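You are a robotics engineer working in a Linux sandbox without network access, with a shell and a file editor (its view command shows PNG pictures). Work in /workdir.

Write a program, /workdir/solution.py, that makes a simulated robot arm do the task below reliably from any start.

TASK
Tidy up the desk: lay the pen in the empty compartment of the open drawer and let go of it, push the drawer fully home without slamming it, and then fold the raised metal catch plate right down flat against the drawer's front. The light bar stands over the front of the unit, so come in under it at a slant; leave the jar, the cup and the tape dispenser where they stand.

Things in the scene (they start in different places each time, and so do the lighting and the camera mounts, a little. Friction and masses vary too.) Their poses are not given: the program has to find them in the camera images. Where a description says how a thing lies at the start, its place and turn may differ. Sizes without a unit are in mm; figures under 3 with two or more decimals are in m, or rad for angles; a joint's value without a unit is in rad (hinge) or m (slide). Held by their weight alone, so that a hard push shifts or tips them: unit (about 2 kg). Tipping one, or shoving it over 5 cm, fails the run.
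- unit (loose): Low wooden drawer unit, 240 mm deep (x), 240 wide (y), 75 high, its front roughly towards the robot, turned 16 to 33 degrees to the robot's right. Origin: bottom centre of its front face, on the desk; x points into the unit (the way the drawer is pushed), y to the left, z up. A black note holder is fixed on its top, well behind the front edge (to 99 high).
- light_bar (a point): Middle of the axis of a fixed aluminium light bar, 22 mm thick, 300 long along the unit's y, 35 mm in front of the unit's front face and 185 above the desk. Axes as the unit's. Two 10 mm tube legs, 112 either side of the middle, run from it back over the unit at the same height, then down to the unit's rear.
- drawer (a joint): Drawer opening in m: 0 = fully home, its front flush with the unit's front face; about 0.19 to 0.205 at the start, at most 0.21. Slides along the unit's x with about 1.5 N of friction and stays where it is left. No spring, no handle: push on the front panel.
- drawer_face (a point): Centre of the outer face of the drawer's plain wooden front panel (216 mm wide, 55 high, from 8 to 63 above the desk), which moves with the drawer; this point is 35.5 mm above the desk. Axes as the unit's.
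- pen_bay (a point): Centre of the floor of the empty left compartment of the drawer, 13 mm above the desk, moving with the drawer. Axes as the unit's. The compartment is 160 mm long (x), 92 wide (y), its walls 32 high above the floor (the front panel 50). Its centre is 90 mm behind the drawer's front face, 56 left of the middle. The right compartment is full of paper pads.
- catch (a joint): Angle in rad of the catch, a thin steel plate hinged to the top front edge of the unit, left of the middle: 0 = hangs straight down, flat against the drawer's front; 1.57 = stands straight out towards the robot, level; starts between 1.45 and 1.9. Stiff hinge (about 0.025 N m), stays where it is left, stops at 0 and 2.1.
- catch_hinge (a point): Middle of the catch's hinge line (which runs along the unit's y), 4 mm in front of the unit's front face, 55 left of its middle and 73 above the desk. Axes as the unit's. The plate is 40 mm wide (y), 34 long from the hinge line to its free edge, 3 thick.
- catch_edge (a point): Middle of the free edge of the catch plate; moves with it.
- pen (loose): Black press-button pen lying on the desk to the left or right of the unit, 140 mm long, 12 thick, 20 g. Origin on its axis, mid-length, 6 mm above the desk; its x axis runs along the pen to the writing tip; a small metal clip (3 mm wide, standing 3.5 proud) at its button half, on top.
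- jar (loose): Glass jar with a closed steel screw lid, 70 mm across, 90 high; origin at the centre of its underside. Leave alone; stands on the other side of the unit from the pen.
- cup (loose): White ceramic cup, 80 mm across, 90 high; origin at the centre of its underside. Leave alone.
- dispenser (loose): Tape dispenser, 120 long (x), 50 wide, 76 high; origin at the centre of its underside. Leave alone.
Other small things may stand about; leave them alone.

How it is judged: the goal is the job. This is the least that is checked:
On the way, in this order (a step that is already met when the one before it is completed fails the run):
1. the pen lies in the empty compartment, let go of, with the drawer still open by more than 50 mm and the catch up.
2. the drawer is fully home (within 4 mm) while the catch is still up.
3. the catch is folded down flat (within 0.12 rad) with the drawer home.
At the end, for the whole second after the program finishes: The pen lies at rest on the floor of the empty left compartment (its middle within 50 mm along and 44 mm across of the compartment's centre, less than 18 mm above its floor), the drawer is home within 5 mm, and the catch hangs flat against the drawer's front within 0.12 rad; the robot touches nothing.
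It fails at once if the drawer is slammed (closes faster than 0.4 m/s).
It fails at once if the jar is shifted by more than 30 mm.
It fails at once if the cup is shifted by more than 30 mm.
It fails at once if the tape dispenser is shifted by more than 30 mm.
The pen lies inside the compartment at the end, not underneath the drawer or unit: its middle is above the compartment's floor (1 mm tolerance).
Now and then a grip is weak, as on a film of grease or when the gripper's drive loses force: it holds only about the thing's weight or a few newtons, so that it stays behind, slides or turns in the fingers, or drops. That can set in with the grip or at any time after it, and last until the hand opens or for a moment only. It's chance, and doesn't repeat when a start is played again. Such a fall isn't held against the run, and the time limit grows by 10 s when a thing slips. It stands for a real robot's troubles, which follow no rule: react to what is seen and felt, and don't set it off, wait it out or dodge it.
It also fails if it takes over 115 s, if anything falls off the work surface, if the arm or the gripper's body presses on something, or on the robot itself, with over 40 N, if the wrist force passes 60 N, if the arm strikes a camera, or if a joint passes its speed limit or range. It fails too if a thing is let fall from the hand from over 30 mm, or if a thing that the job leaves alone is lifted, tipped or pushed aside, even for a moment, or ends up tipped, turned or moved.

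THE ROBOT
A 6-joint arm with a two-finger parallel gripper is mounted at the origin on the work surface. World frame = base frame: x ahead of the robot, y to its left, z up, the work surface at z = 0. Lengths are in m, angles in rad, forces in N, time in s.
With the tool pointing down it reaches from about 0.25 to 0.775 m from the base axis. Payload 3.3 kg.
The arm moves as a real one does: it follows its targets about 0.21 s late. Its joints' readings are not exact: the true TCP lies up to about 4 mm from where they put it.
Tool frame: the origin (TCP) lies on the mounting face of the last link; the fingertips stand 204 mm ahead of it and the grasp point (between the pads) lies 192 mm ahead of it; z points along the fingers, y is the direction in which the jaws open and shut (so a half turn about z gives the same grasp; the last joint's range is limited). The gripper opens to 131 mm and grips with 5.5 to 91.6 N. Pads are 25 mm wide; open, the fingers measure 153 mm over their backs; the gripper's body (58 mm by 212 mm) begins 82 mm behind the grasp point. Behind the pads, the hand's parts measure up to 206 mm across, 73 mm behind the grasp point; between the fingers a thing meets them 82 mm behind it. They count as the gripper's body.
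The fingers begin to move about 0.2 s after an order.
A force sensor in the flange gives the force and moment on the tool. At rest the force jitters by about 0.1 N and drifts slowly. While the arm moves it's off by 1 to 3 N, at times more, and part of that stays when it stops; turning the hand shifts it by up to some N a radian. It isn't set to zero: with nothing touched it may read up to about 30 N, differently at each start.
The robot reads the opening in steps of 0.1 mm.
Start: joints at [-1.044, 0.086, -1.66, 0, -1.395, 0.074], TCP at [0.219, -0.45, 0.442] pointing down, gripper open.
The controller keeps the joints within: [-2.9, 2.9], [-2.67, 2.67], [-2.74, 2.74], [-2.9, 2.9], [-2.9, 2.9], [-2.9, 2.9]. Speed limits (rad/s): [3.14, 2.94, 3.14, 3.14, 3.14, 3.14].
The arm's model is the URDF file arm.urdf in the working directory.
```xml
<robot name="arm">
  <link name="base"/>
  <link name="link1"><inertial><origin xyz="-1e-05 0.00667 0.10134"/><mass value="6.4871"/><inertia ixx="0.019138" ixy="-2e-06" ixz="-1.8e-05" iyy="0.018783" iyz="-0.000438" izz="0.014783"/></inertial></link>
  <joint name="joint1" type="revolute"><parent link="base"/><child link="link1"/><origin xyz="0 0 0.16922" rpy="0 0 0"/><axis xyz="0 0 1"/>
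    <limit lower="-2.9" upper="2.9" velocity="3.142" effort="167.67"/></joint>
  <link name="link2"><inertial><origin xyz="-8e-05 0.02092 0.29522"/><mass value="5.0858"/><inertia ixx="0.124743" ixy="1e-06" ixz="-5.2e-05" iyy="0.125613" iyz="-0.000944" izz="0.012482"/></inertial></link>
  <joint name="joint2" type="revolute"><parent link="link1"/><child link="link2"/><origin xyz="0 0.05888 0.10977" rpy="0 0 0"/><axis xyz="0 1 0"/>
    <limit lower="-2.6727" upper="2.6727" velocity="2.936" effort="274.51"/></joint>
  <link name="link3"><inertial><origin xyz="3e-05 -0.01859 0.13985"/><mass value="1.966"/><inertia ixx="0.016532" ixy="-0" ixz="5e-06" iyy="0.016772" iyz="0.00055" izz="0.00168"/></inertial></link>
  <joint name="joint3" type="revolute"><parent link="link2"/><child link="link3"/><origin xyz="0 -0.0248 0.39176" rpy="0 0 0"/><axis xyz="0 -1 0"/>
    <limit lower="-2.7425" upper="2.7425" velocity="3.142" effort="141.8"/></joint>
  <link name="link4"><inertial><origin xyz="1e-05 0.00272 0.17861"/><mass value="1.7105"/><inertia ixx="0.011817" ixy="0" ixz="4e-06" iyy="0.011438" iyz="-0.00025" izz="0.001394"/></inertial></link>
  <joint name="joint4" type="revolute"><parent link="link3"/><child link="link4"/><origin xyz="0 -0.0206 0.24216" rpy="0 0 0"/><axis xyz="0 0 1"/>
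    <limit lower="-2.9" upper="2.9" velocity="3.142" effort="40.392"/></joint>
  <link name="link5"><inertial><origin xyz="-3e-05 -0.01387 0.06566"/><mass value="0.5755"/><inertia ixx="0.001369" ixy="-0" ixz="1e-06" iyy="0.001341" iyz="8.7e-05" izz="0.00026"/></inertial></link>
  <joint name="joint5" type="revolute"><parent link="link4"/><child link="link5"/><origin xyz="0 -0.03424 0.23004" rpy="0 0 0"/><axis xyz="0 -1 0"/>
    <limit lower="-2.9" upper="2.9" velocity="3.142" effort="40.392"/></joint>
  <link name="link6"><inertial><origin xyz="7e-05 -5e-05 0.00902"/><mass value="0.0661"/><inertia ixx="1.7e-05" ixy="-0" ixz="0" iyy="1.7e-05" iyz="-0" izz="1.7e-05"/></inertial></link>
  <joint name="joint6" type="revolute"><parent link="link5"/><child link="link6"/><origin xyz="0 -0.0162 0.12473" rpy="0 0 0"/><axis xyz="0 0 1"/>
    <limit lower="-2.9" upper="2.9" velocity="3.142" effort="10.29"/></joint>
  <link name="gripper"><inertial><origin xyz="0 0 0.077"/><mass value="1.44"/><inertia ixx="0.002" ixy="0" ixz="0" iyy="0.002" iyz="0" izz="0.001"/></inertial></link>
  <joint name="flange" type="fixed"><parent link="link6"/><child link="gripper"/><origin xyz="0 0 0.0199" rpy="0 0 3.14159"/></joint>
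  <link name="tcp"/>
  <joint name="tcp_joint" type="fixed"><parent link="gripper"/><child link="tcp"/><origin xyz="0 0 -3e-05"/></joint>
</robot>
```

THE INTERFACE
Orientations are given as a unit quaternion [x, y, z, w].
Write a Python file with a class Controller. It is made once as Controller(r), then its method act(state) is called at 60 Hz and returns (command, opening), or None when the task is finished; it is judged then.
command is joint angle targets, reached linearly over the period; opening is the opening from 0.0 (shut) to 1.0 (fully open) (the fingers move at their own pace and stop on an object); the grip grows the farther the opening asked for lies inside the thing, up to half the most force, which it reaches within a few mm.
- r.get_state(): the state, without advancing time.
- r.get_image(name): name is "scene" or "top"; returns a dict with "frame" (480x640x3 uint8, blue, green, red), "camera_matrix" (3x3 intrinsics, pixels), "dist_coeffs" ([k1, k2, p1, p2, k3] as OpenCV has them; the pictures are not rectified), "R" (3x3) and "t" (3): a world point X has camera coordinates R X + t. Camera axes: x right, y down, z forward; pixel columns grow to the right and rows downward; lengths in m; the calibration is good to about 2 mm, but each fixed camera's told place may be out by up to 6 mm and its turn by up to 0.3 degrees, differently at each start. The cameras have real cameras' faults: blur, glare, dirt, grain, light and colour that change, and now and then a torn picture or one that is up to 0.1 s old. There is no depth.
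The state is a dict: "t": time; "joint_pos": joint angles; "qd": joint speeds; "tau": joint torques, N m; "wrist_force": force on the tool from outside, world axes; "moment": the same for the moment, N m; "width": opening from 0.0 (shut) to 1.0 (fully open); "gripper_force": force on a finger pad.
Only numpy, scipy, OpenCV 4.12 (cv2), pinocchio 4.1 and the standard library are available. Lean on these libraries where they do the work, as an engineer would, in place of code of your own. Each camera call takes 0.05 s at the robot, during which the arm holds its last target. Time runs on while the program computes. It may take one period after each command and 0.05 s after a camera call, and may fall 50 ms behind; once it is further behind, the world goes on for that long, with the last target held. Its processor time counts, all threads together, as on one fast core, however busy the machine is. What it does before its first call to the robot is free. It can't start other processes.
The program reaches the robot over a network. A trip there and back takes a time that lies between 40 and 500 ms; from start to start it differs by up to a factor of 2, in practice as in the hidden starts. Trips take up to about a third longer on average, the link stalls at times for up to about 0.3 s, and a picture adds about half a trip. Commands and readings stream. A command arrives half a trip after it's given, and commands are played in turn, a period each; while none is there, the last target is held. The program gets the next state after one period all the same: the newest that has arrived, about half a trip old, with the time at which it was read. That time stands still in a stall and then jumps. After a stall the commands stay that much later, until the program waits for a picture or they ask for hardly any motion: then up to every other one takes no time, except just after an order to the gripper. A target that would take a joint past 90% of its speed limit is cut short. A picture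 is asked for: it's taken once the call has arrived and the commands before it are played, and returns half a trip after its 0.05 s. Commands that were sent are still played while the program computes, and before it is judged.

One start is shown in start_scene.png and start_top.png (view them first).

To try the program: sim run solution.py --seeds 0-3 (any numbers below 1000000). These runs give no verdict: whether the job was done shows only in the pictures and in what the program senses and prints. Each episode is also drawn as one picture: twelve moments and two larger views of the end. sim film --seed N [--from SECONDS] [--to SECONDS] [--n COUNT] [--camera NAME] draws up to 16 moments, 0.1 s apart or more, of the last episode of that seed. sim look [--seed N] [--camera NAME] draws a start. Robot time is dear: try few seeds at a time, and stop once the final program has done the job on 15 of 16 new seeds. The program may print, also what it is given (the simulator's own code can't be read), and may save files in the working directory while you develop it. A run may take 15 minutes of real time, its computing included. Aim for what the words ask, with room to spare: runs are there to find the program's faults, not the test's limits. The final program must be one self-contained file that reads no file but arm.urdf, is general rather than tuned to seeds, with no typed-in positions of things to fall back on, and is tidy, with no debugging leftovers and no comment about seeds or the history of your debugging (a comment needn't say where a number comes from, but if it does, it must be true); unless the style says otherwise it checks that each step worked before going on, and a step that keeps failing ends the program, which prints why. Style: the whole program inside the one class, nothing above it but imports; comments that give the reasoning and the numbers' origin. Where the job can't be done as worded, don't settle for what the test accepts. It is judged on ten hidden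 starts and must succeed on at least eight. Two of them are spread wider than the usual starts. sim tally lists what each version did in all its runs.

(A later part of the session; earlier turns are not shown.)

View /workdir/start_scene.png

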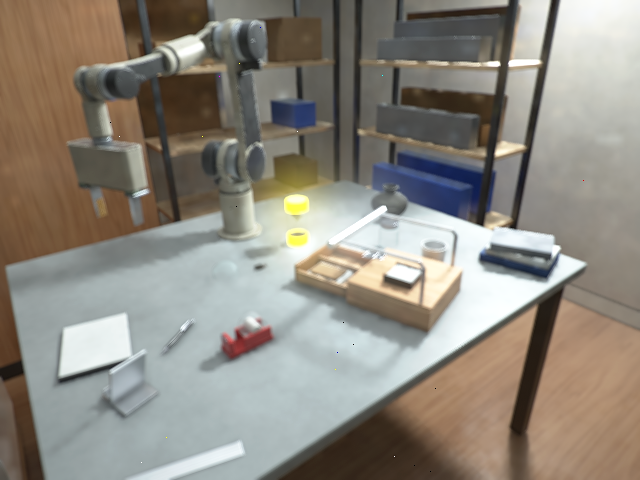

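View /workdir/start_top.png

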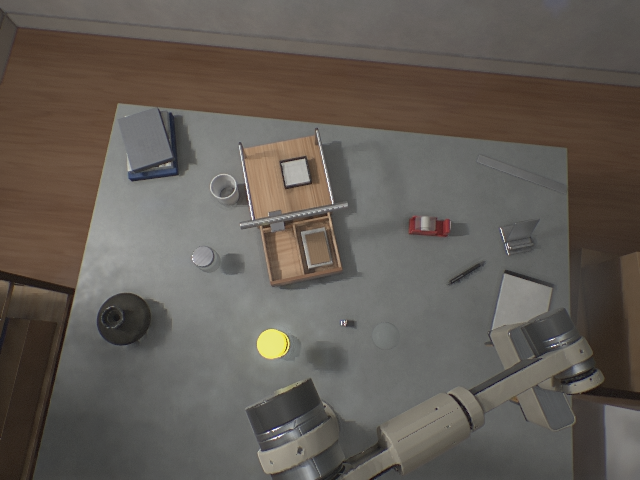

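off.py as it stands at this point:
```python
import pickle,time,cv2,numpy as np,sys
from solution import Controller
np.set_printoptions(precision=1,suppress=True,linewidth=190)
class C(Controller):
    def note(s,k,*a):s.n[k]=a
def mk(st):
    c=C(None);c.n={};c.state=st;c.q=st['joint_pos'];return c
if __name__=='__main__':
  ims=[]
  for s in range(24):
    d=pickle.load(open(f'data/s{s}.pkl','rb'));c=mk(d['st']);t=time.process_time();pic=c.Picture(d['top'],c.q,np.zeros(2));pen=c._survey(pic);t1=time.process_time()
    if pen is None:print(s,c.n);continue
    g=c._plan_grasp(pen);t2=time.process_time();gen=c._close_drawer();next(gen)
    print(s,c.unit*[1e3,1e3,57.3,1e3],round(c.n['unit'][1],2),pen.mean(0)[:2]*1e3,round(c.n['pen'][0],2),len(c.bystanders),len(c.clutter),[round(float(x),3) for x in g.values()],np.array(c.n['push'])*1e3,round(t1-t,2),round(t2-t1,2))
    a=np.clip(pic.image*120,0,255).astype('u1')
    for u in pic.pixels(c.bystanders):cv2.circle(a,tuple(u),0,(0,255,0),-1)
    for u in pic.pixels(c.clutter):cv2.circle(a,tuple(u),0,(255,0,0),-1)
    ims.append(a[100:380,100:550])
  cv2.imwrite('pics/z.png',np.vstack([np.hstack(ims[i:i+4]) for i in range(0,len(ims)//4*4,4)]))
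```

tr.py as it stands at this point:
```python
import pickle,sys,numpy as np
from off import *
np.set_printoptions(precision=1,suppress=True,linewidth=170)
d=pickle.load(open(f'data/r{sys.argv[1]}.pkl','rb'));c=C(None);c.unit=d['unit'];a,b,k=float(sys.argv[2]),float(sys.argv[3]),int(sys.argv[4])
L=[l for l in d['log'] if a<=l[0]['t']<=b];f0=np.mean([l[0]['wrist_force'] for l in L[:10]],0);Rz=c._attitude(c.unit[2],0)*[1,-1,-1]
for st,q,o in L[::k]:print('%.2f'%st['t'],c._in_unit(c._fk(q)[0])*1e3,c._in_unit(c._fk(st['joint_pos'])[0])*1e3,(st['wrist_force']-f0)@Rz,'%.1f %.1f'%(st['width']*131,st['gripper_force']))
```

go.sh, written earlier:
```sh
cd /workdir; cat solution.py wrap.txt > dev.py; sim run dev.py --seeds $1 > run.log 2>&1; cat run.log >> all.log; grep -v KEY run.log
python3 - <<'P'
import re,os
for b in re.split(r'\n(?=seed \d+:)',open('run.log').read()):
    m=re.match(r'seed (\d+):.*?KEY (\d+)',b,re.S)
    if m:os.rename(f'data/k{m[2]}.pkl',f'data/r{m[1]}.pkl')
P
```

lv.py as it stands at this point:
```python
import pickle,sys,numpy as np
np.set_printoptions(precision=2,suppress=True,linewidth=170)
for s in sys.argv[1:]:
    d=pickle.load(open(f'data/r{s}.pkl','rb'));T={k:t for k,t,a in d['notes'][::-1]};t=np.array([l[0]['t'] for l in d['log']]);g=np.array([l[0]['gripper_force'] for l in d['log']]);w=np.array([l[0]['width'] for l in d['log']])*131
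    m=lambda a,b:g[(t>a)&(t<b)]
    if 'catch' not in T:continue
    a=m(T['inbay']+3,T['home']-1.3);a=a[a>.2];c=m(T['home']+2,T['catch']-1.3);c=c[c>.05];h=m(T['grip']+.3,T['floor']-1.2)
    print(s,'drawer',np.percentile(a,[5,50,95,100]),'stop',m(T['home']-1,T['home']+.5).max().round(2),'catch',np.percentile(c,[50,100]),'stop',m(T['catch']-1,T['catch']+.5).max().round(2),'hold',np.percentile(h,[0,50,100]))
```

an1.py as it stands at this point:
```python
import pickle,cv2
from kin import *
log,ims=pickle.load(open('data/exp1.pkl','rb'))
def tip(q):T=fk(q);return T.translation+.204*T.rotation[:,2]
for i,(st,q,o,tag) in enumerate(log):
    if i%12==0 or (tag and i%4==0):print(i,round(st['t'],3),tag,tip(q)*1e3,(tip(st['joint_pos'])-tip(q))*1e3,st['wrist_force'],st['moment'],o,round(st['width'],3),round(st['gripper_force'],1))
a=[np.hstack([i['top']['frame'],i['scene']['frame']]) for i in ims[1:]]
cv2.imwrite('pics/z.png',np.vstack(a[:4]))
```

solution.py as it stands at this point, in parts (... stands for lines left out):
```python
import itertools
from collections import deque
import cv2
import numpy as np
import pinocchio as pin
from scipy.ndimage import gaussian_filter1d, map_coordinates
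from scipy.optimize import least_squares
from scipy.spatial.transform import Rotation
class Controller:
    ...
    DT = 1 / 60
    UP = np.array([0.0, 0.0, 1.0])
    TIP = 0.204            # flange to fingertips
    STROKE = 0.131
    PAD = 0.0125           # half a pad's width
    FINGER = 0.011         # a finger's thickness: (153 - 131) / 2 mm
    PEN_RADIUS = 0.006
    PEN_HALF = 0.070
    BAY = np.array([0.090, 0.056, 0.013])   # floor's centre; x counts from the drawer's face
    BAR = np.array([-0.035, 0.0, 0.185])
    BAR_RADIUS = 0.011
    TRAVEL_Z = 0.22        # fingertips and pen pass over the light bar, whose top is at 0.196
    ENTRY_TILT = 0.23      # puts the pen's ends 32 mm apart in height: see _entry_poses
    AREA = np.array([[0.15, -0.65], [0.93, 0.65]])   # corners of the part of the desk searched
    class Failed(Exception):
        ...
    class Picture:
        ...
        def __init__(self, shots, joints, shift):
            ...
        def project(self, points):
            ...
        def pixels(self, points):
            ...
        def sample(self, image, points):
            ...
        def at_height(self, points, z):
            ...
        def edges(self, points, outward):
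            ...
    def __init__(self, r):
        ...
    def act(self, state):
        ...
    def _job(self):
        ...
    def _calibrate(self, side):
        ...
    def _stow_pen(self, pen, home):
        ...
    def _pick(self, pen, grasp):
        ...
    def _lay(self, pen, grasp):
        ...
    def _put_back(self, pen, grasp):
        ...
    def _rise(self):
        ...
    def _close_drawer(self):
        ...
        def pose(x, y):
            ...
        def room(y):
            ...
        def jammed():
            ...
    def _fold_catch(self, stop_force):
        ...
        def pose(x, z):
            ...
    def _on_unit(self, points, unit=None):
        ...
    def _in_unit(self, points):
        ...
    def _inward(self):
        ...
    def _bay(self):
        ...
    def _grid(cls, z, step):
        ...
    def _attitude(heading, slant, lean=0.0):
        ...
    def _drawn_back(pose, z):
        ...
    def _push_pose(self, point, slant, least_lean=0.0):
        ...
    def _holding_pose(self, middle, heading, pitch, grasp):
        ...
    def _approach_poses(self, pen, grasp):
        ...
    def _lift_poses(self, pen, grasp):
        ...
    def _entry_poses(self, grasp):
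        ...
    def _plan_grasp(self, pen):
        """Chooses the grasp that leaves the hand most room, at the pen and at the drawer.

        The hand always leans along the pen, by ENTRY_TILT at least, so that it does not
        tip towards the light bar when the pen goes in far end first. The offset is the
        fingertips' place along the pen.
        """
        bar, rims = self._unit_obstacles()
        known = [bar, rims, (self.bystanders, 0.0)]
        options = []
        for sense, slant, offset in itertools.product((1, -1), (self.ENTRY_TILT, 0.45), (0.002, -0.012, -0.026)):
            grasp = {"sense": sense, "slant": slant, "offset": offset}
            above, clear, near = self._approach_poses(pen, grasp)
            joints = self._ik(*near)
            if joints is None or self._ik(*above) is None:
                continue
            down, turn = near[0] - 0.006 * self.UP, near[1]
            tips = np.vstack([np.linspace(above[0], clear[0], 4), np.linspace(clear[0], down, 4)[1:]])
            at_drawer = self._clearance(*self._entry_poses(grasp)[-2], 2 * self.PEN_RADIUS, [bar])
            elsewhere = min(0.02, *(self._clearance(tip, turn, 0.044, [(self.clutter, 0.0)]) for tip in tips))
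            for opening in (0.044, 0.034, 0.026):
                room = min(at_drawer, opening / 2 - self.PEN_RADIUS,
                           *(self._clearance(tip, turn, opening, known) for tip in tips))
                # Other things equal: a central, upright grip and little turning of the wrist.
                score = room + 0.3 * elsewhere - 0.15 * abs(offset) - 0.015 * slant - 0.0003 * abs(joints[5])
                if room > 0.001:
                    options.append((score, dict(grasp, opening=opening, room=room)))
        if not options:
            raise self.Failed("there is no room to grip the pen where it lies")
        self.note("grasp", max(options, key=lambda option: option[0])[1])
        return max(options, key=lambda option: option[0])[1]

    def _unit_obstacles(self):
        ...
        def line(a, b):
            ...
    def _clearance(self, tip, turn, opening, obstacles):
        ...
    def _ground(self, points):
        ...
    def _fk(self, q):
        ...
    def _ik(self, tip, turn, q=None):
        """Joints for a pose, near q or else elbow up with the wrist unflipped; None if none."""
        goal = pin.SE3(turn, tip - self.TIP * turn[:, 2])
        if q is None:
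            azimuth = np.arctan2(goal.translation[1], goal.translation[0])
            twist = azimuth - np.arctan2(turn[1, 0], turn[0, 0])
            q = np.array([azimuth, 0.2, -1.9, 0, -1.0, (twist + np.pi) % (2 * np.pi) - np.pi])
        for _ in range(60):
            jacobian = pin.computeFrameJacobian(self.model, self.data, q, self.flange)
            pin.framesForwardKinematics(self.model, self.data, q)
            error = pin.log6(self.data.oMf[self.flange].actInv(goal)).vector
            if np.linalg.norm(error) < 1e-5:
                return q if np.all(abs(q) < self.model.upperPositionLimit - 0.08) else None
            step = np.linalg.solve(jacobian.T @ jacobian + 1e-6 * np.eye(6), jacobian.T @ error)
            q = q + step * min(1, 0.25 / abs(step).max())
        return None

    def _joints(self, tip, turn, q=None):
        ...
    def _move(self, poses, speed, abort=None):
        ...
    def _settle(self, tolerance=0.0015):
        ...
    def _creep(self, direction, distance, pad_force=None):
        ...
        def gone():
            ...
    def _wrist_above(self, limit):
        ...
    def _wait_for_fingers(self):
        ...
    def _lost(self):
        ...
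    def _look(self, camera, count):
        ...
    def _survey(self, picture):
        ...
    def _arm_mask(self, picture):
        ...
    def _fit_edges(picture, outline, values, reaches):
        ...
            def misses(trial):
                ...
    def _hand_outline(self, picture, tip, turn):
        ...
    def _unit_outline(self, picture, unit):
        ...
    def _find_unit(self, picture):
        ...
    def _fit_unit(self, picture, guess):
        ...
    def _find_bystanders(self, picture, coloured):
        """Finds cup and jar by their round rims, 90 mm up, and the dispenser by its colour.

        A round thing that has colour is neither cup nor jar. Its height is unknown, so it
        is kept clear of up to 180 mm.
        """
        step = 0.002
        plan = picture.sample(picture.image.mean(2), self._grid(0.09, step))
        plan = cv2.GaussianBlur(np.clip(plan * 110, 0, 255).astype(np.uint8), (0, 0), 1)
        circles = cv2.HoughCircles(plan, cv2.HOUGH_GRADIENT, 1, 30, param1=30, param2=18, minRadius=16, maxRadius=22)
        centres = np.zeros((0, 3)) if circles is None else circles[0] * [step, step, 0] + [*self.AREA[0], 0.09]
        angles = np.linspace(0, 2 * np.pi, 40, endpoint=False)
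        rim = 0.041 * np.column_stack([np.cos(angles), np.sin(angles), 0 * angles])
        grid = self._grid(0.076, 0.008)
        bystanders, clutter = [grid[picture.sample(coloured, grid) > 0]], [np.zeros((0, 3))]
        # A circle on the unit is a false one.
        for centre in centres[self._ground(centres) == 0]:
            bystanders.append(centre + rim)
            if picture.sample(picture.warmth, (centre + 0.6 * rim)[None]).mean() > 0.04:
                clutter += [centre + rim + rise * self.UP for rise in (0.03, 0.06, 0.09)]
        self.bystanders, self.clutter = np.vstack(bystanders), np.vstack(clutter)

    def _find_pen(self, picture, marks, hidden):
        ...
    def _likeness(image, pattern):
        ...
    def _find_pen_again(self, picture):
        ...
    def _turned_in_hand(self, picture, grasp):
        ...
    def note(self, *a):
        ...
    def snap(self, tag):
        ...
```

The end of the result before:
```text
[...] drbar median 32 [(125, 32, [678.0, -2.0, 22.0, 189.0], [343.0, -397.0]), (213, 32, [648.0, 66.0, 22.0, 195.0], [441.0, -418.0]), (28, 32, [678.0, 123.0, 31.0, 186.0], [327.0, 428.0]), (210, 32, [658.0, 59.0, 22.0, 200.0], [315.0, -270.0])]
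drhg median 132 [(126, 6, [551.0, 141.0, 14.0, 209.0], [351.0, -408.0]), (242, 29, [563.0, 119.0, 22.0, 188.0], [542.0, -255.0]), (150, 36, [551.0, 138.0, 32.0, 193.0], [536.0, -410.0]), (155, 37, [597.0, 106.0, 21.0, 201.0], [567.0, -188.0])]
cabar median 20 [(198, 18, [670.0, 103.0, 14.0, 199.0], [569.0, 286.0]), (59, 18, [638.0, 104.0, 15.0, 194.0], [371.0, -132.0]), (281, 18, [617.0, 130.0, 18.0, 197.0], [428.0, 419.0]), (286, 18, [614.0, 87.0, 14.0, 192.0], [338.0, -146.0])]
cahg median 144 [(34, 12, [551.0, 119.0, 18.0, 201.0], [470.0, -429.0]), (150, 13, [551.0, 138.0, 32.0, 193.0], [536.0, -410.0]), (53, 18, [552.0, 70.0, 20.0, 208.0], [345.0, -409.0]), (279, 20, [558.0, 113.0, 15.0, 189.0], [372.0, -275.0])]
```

```bash
cd /workdir; python3 - <<'E'
s=open('solution.py').read()
def rep(a,b):
    global s
    assert s.count(a)==1,a
    s=s.replace(a,b)
rep("if picture.sample(picture.warmth, (centre + 0.6 * rim)[None]).mean() > 0.04:","if np.percentile(picture.sample(picture.warmth, centre + np.array([0.6 * rim, rim])), 80) > 0.06:")
rep("self.model.upperPositionLimit - 0.08","self.model.upperPositionLimit - 0.03")
rep('''            joints = self._ik(*near)
            if joints is None or self._ik(*above) is None:
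                continue
''','''            joints = [self._ik(*pose) for pose in (near, above)]
            # The last joint keeps 0.2 rad of its range for the moves to and fro.
            if any(q is None or abs(q[5]) > 2.7 for q in joints):
                continue
''')
rep("abs(joints[5])","abs(joints[0][5])")
open('solution.py','w').write(s)
E
OMP_NUM_THREADS=1 python3 off.py | awk '{print $1, $(NF-11),$(NF-10)}' | tr '\n' ';'; echo; bash go.sh 11,15,24,25 | grep -v -e drawn -e printed;  python3 lv.py 11 15 24 25
```

```text
0 501 120;1 683 120;2 362 120;3 529 120;4 689 120;5 529 120;6 615 120;7 628 120;8 613 120;9 364 120;10 627 240;11 429 120;12 572 120;13 366 120;14 542 120;15 641 120;16 642 120;17 664 120;18 546 120;19 516 120;20 570 120;21 406 120;22 640 120;23 524 120;
seed 11: ran (50.29 s, 2.85 s of it while the program computed)
  peaks (forces smoothed over 0.04 s; joint_speed as a share of its limit): {'wrist_N': 13.37, 'joint_speed': 0.51}
      0.0 unit [575.8 -96.1 286.7 191.2] 0.8968
      0.0 pen 0.7018 [457.1 216.4   6.  590.3 173.1   6. ]
      4.8 calib [-1.3  2.8] 0.9062
      4.8 unit [585.3 -99.3 289.9 192. ] 0.9127
      4.8 pen 0.6986 [466.5 214.1   6.  598.5 167.3   6. ]
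      4.8 grasp {'sense': 1.0, 'slant': 0.23, 'offset': 0.002, 'opening': 0.044, 'room': 0.016}
     13.0 desk 0.0076
     13.6 grip 0.0111 45.8288
     17.0 inhand 0.0 0.2063 0.2063
     24.3 floor 0.0077 0.0111
     27.6 unit [584.9 -99.9 291.  191.3] 0.873
     27.6 pen 0.8376 [ 411.4 -100.3    6.   544.6  -57.     6. ]
     27.6 inbay [-66.3  -5.2   6.   72.4  -2.    6. ]
     27.6 push 0.0 0.03
     39.4 home -0.0012 0.0007
     47.4 catch 0.0072
    Done at 48.2 s: pen stowed, drawer home, catch flat
seed 15: ran (69.35 s, 2.84 s of it while the program computed)
  peaks (forces smoothed over 0.04 s; joint_speed as a share of its limit): {'wrist_N': 19.25, 'joint_speed': 0.51}
      0.0 unit [629.5 -35.6 290.4 198.1] 0.9921
      0.0 pen 0.7941 [ 386.  -148.2    6.   462.3 -265.6    6. ]
      5.3 calib [-0.9 -0.6] 1.0
      5.3 unit [627.6 -38.5 290.4 198.1] 0.9921
      5.3 pen 0.7958 [ 383.8 -151.2    6.   460.1 -268.6    6. ]
      5.3 grasp {'sense': 1.0, 'slant': 0.23, 'offset': -0.012, 'opening': 0.044, 'room': 0.016}
     15.8 desk 0.0075
     16.5 grip 0.0111 45.8566
     19.8 inhand -9.0 0.1568 0.1567
     39.1 floor None 0.0107
     42.6 unit [627.4 -38.  282.9 199.6] 0.9921
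     42.6 pen 0.8747 [443.3 -30.9   6.  577.5   8.8   6. ]
     42.6 inbay [-67.    3.1   6.   71.7   3.8   6. ]
     42.6 push 0.0 0.03
     57.1 home 0.002 0.0009
     65.8 catch 0.007
    Done at 66.9 s: pen stowed, drawer home, catch flat
seed 24: ran (56.21 s, 2.67 s of it while the program computed)
  peaks (forces smoothed over 0.04 s; joint_speed as a share of its limit): {'wrist_N': 15.51, 'joint_speed': 0.51}
      0.0 unit [593.8  93.8 430.2 197.5] 0.9603
      0.0 pen 0.8978 [ 435.  -267.8    6.   498.6 -143.1    6. ]
      5.2 calib [-3.5  1.3] 0.9062
      5.2 unit [598.3  83.2 427.4 197.6] 0.9444
      5.2 pen 0.8932 [ 439.8 -278.5    6.   503.4 -153.7    6. ]
      5.2 grasp {'sense': 1.0, 'slant': 0.23, 'offset': 0.002, 'opening': 0.044, 'room': 0.016}
     14.0 desk 0.0073
     14.7 grip 0.0111 45.8181
     18.3 inhand 0.0 0.1408 0.1408
     26.6 floor 0.0077 0.0111
     30.1 unit [598.2  83.1 427.4 197.2] 0.9603
     30.1 pen 0.7046 [416.9  62.6   6.  544.8 119.6   6. ]
     30.1 inbay [-68.    0.9   6.   70.7  -0.3   6. ]
     30.1 push 0.0 0.03
     44.0 home 0.0025 0.0009
     52.7 catch 0.0069
    Done at 53.8 s: pen stowed, drawer home, catch flat
seed 25: ran (57.28 s, 3.02 s of it while the program computed)
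  peaks (forces smoothed over 0.04 s; joint_speed as a share of its limit): {'wrist_N': 15.11, 'joint_speed': 0.51}
      0.0 unit [650.9 -77.1 389.8 189.1] 0.9683
      0.0 pen 0.8492 [ 483.9 -251.9    6.   387.5 -353.5    6. ]
      5.3 calib [-0.3  1.1] 0.9688
      5.3 unit [654.5 -78.1 387.7 189. ] 0.9683
      5.3 pen 0.8486 [ 487.6 -252.8    6.   391.2 -354.3    6. ]
      5.3 grasp {'sense': -1.0, 'slant': 0.23, 'offset': 0.002, 'opening': 0.044, 'room': 0.016}
     14.3 desk 0.0074
     15.1 grip 0.0111 46.0157
     18.4 inhand 3.0 0.203 0.203
     26.8 floor 0.0078 0.0111
     30.4 unit [654.5 -77.8 389.9 188.9] 0.9683
     30.4 pen 0.8819 [610.5 -35.4   6.  481.2 -89.    6. ]
     30.4 inbay [ 71.2   1.5   6.  -67.5   1.1   6. ]
     30.4 push 0.0 0.03
     44.9 home 0.0028 0.0009
     53.8 catch 0.007
    Done at 54.9 s: pen stowed, drawer home, catch flat
4 run
11 drawer [0.75 0.78 0.89 2.39] stop 2.97 catch [0.5  0.61] stop 2.16 hold [45.56 45.68 45.84]
15 drawer [0.74 0.76 0.88 1.81] stop 3.55 catch [0.54 0.63] stop 2.54 hold [ 2.75 45.83 45.9 ]
24 drawer [0.75 0.76 0.87 1.99] stop 2.93 catch [0.52 0.61] stop 2.09 hold [45.72 45.78 45.87]
25 drawer [0.75 0.76 0.88 2.  ] stop 3.15 catch [0.51 0.61] stop 2.27 hold [45.79 45.79 46.01]
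```

```bash
cd /workdir; python3 tr.py 15 16.4 40 18; sim film --seed 15 --from 17 --to 40 --n 8
```

```text
16.40 [-251.6  -96.3    2.3] [-251.5  -96.6    1.1] [-1.2 -0.2  0.1] 29.7 7.3
16.71 [-251.6  -96.4    6.7] [-251.4  -96.6    1.1] [0.1 0.3 0.3] 11.1 45.8
17.01 [-252.   -94.5   58.8] [-251.4  -96.6    1.1] [0.4 0.5 0.2] 11.1 45.8
17.30 [-255.6  -82.4  117.3] [-255.9  -94.8   13.4] [ -0.8   0.3 -17.2] 11.1 45.8
17.60 [-256.6  -79.2  176.9] [-255.9  -93.5   67. ] [ -0.1  -0.7 -13.6] 11.6 10.8
17.90 [-256.8  -79.   219.2] [-258.4  -83.9  125.3] [  0.1   0.5 -14. ] 10.7 45.8
18.20 [-254.5  -76.2  219.9] [-258.7  -81.8  184.2] [ -0.1  -0.5 -15.6] 10.7 45.8
18.50 [-217.7  -30.5  218.7] [-257.9  -80.4  215.3] [  0.6   0.  -14.2] 10.7 45.8
18.81 [-174.3   23.8  217.5] [-247.   -66.2  218.1] [ -0.2  -0.3 -14. ] 10.7 45.8
19.11 [-150.3   54.2  216.9] [-210.5  -18.6  219.4] [ -1.2   1.1 -15.9] 10.7 45.8
19.41 [-150.2   54.3  216.8] [-169.5   32.7  218.4] [ -0.3   0.6 -14.7] 10.7 45.8
19.71 [-150.2   54.3  216.8] [-153.8   52.8  218. ] [ -1.9  -0.5 -14.1] 10.7 45.8
20.50 [-149.9   54.3  212.4] [-150.2   54.3  216.9] [ -1.7  -0.5 -14.9] 10.7 45.8
20.80 [-147.9   54.3  172. ] [-150.2   54.3  216.8] [ -1.7  -0.7 -14.9] 10.7 45.8
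21.11 [-139.2   54.3  128.5] [-147.8   54.5  204. ] [ -2.2  -1.8 -15.5] 10.7 45.8
21.41 [-135.6   54.4  114.7] [-143.6   54.6  162.2] [ -0.6  -0.6 -14.2] 10.7 45.8
21.71 [-135.5   54.4  108.5] [-136.5   54.5  125.5] [ -1.9  -0.7 -15. ] 10.7 45.8
22.01 [-135.5   54.4   87.8] [-134.9   54.2  116.3] [ -2.1  -0.4 -14.2] 10.7 45.8
22.31 [-134.3   54.4   67.5] [-135.2   54.3  103.7] [ -1.5  -0.  -13.4] 10.7 45.8
22.59 [-122.4   54.6   52.4] [-135.5   54.4   84.3] [ -1.4  -1.3 -14.3] 10.7 45.8
22.91 [-121.2   54.8   31.7] [-132.9   54.8   63.5] [ -1.7  -0.9 -14. ] 10.7 45.8
23.21 [-121.3   54.5   21.9] [-119.9   56.1   46. ] [ -1.2  -0.  -15. ] 10.7 45.8
23.51 [-121.3   54.5   21.8] [-120.2   57.    26.5] [ -2.6  -0.3 -11.7] 10.7 45.8
23.81 [-121.3   54.5   21.8] [-120.2   55.7   21.8] [ -2.    0.6 -10.9] 10.7 45.9
24.09 [-121.3   54.5   21.8] [-120.6   54.4   22.1] [ -0.9   0.1 -11.3] 10.7 45.8
24.41 [-121.3   54.5   20.3] [-121.1   54.4   21.9] [ -1.1   0.4 -11. ] 10.7 45.8
24.71 [-121.3   54.5   20.2] [-121.2   54.4   21.8] [ -1.8   0.3 -11. ] 10.7 45.8
25.01 [-121.3   54.5   20. ] [-121.    54.4   21.6] [ -2.7  -0.3 -11. ] 10.7 45.8
25.31 [-121.3   54.5   19.4] [-121.    54.4   20.8] [ -2.7  -0.3 -10. ] 10.7 45.8
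25.61 [-121.3   54.5   18.7] [-121.1   54.4   20.3] [-2.5 -0.3 -9.3] 10.7 45.8
25.91 [-121.3   54.5   18. ] [-120.9   54.3   19.6] [-3.5  0.1 -8.3] 10.7 45.8
26.21 [-121.3   54.5   17.7] [-120.7   54.3   19.3] [-3.6  0.2 -8.6] 10.7 45.8
26.51 [-121.3   54.5   17.2] [-120.6   54.2   18.8] [-3.2 -0.  -8.4] 10.7 45.8
26.81 [-121.3   54.5   16.7] [-120.7   54.3   18.3] [-2.8 -0.2 -8.2] 10.7 45.8
27.11 [-121.3   54.5   16.1] [-120.7   54.2   17.7] [-3.2 -0.1 -7.3] 10.7 45.8
27.40 [-121.3   54.5   15.6] [-120.7   54.3   17.2] [-3.  -0.1 -7.3] 10.7 45.8
27.71 [-121.3   54.5   15.1] [-120.7   54.3   16.7] [-3.4  0.3 -7.1] 10.7 45.8
28.01 [-121.3   54.5   14.7] [-120.5   54.2   16.3] [-3.3  0.6 -6.9] 10.7 45.8
28.31 [-121.3   54.5   14.4] [-120.3   54.2   16. ] [-3.6  0.6 -5. ] 10.7 45.8
28.61 [-121.3   54.5   14.1] [-120.2   54.2   15.7] [-3.8  0.9 -4.1] 10.7 45.8
28.91 [-121.3   54.5   13.9] [-120.1   54.2   15.5] [-3.9  0.8 -4. ] 10.7 45.8
29.21 [-121.3   54.5   13.7] [-120.1   54.1   15.3] [-4.   0.5 -4.3] 10.7 45.8
29.49 [-121.3   54.5   13.6] [-120.    54.1   15.2] [-3.9  0.6 -3.9] 10.7 45.8
29.81 [-121.3   54.5   13.4] [-119.9   54.1   15. ] [-3.9  0.6 -3.5] 10.7 45.8
30.09 [-121.3   54.5   13.3] [-119.9   54.1   14.9] [-4.   1.  -3.6] 10.7 45.8
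30.41 [-121.3   54.5   13.1] [-119.9   54.1   14.7] [-3.8  0.6 -3.4] 10.7 45.8
30.70 [-121.3   54.5   13. ] [-119.8   54.1   14.6] [-4.1  0.7 -3.7] 10.7 45.8
31.00 [-121.3   54.5   12.9] [-119.8   54.1   14.5] [-3.5  0.9 -3.4] 10.7 45.8
31.31 [-121.3   54.5   12.8] [-119.8   54.1   14.4] [-3.3  1.3 -3.2] 10.7 45.8
31.61 [-121.3   54.5   12.7] [-119.8   54.1   14.3] [-3.3  1.  -3.7] 10.7 45.9
31.91 [-121.3   54.5   12.5] [-119.9   54.1   14.1] [-3.7  0.9 -3.4] 10.7 45.8
32.21 [-121.3   54.5   12.4] [-119.9   54.    14. ] [-3.   1.3 -3.4] 10.7 45.8
32.51 [-121.3   54.5   12.2] [-119.9   54.1   13.8] [-3.1  1.1 -3.3] 10.7 45.8
32.81 [-121.3   54.5   12.1] [-119.9   54.1   13.7] [-3.5  1.6 -3.1] 10.7 45.8
33.11 [-121.3   54.5   11.9] [-119.9   54.1   13.5] [-3.5  1.3 -3. ] 10.7 45.8
33.41 [-121.3   54.5   11.9] [-119.8   54.1   13.4] [-3.8  1.5 -2.8] 10.7 45.8
33.71 [-121.3   54.5   11.8] [-119.8   54.    13.4] [-3.8  1.5 -3. ] 10.7 45.8
34.01 [-121.3   54.5   11.5] [-119.9   54.    13.1] [-3.3  1.3 -3.5] 10.7 45.8
34.29 [-121.3   54.5   11.5] [-119.9   54.    13.1] [-3.3  1.3 -2.7] 10.7 45.9
34.61 [-121.3   54.5   11.3] [-119.9   54.    12.9] [-3.7  0.9 -3.2] 10.7 45.8
34.91 [-121.3   54.5   11.2] [-119.9   54.    12.8] [-3.2  0.9 -3.3] 10.7 45.8
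35.21 [-121.3   54.5   11.1] [-119.9   54.    12.7] [-4.   0.7 -3.2] 10.7 45.8
35.51 [-121.3   54.5   10.9] [-119.9   54.    12.5] [-3.2  1.3 -3.2] 10.7 45.8
35.81 [-121.3   54.5   10.9] [-119.9   54.    12.5] [-3.4  0.8 -3. ] 10.7 45.8
36.11 [-121.3   54.5   10.7] [-119.9   54.    12.3] [-3.4  1.3 -2.8] 10.7 45.8
36.41 [-121.3   54.5   10.6] [-119.9   54.    12.2] [-4.4  0.9 -2.4] 10.7 45.8
36.71 [-121.3   54.5   10.4] [-119.9   54.    12. ] [-4.2  0.7 -2.9] 10.7 45.8
37.01 [-121.3   54.5   10.2] [-119.9   54.1   11.8] [-3.8  1.3 -3. ] 10.7 45.8
37.31 [-121.3   54.5   10.2] [-119.9   54.    11.8] [-3.2  0.4 -3.2] 10.7 45.8
37.59 [-121.3   54.5   10. ] [-119.9   54.1   11.6] [-3.2  0.4 -2.8] 10.7 45.8
37.91 [-121.3   54.5    9.9] [-119.9   54.    11.5] [-4.   0.3 -2.8] 10.7 45.8
38.21 [-121.3   54.5    9.7] [-119.9   54.    11.3] [-3.9  0.3 -2.6] 10.7 45.8
38.51 [-121.3   54.5    9.5] [-119.9   54.    11.1] [-3.8 -0.  -2.7] 10.7 45.8
38.81 [-121.3   54.5    9.4] [-119.9   54.1   11. ] [-4.1 -0.  -2.6] 10.7 45.8
39.11 [-121.3   54.5    9.3] [-119.9   54.    10.9] [-3.7  0.3 -2.4] 10.7 45.8
39.41 [-121.3   54.5    9.3] [-120.    54.    10.7] [-4.1  0.4 -2.4] 10.7 45.8
39.70 [-121.3   54.5    9.3] [-120.2   54.    10.4] [-2.2 -7.4  4.9] 18.6 7.3
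picture: /workdir/pics/part_0_15.png
```

View /workdir/pics/part_0_15.png

```bash
cd /workdir; python3 tr.py 15 17.45 17.95 2; cat > hv.py <<'E'
import pickle,sys
from off import *
ims=[]
for s in sys.argv[1:]:
    d=pickle.load(open(f'data/r{s}.pkl','rb'));sc=[x for x in d['shots'] if x['name']=='scene' and x['tag']=='']
    c=mk(sc[0]['st']);c.unit=[a[0] for k,t,a in d['notes'] if k=='unit'][0];b=cv2.dilate(c.Picture([sc[0]['d']],None,0).marks[...,0],np.ones((3,3)))
    for h in sc[1:]:
        p=c.Picture([h['d']],h['q'],0);tip=c._fk(h['q'])[0];X,Z=np.meshgrid(np.arange(-.1,.1,.0005),np.arange(.06,-.08,-.0005));P=tip+X[...,None]*c._inward()+Z[...,None]*c.UP
        a=np.clip(p.sample(p.image,P)*130,0,255).astype('u1');e=cv2.cvtColor(np.clip(p.sample(np.maximum(p.marks[...,0]-b,0),P)*400,0,255).astype('u1'),8)
        cv2.putText(a,s,(5,20),0,.6,(0,0,255),2);ims.append(np.hstack([a,e]))
ims+=[ims[0]*0]*(len(ims)%2)
cv2.imwrite('pics/z.png',np.vstack([np.hstack(ims[i:i+2]) for i in range(0,len(ims),2)]))
E
python3 hv.py 11 15 24 25
```

View /workdir/pics/z.png

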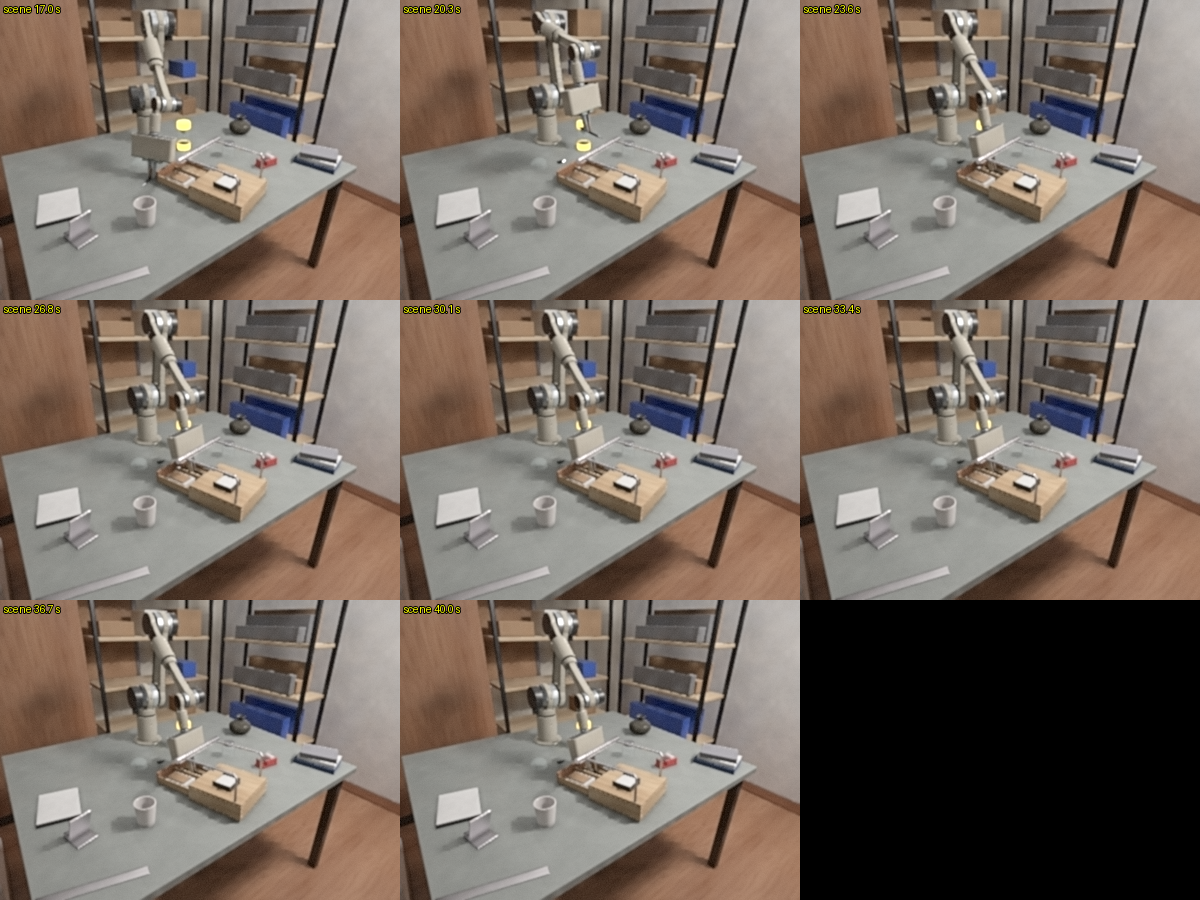

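```text
17.46 [-256.5  -79.4  146.9] [-254.8  -96.1   40.4] [-0.8  0.4  0.7] 11.1 45.8
17.48 [-256.6  -79.3  153.5] [-255.  -96.   45.] [-0.1 -0.6 -0.6] 11.1 45.8
17.52 [-256.6  -79.2  160.2] [-255.2  -95.6   51.2] [-0.4  0.1 -0.8] 11.1 45.8
17.56 [-256.6  -79.2  166.9] [-255.6  -94.7   59.1] [-0.3 -0.4 -0.6] 11.1 45.8
17.59 [-256.6  -79.2  173.5] [-255.8  -93.8   65.4] [ 0.3 -0.   1. ] 11.6 14.4
17.62 [-256.6  -79.2  180.2] [-256.1  -93.    70.2] [0.2 0.8 0.9] 11.7 6.0
17.65 [-256.6  -79.2  186.9] [-256.4  -91.8   76.6] [-0.2  1.6  0.8] 11.8 3.2
17.68 [-256.6  -79.2  193.4] [-256.7  -90.7   83. ] [0.1 2.  1.3] 11.8 2.7
17.73 [-256.6  -79.2  199.7] [-257.1  -89.1   91. ] [-0.5  1.5  0.8] 10.7 45.8
17.76 [-256.7  -79.2  205.4] [-257.4  -87.9   97.6] [0.4 0.7 0.3] 10.7 45.8
17.79 [-256.7  -79.1  210.3] [-257.7  -86.8  104. ] [-0.   1.9  0.5] 10.7 45.8
17.82 [-256.7  -79.1  214.2] [-258.   -85.8  110.6] [-0.6  0.6  0.2] 10.7 45.8
17.86 [-256.8  -79.1  216.9] [-258.2  -84.8  117.1] [-0.8  1.7 -0.8] 10.7 45.8
17.88 [-256.8  -79.1  218.7] [-258.4  -84.2  122. ] [-0.5  1.8  1.1] 10.7 45.8
17.92 [-256.8  -79.   219.6] [-258.5  -83.6  128.6] [-0.5  0.6  0.8] 10.7 45.8
```

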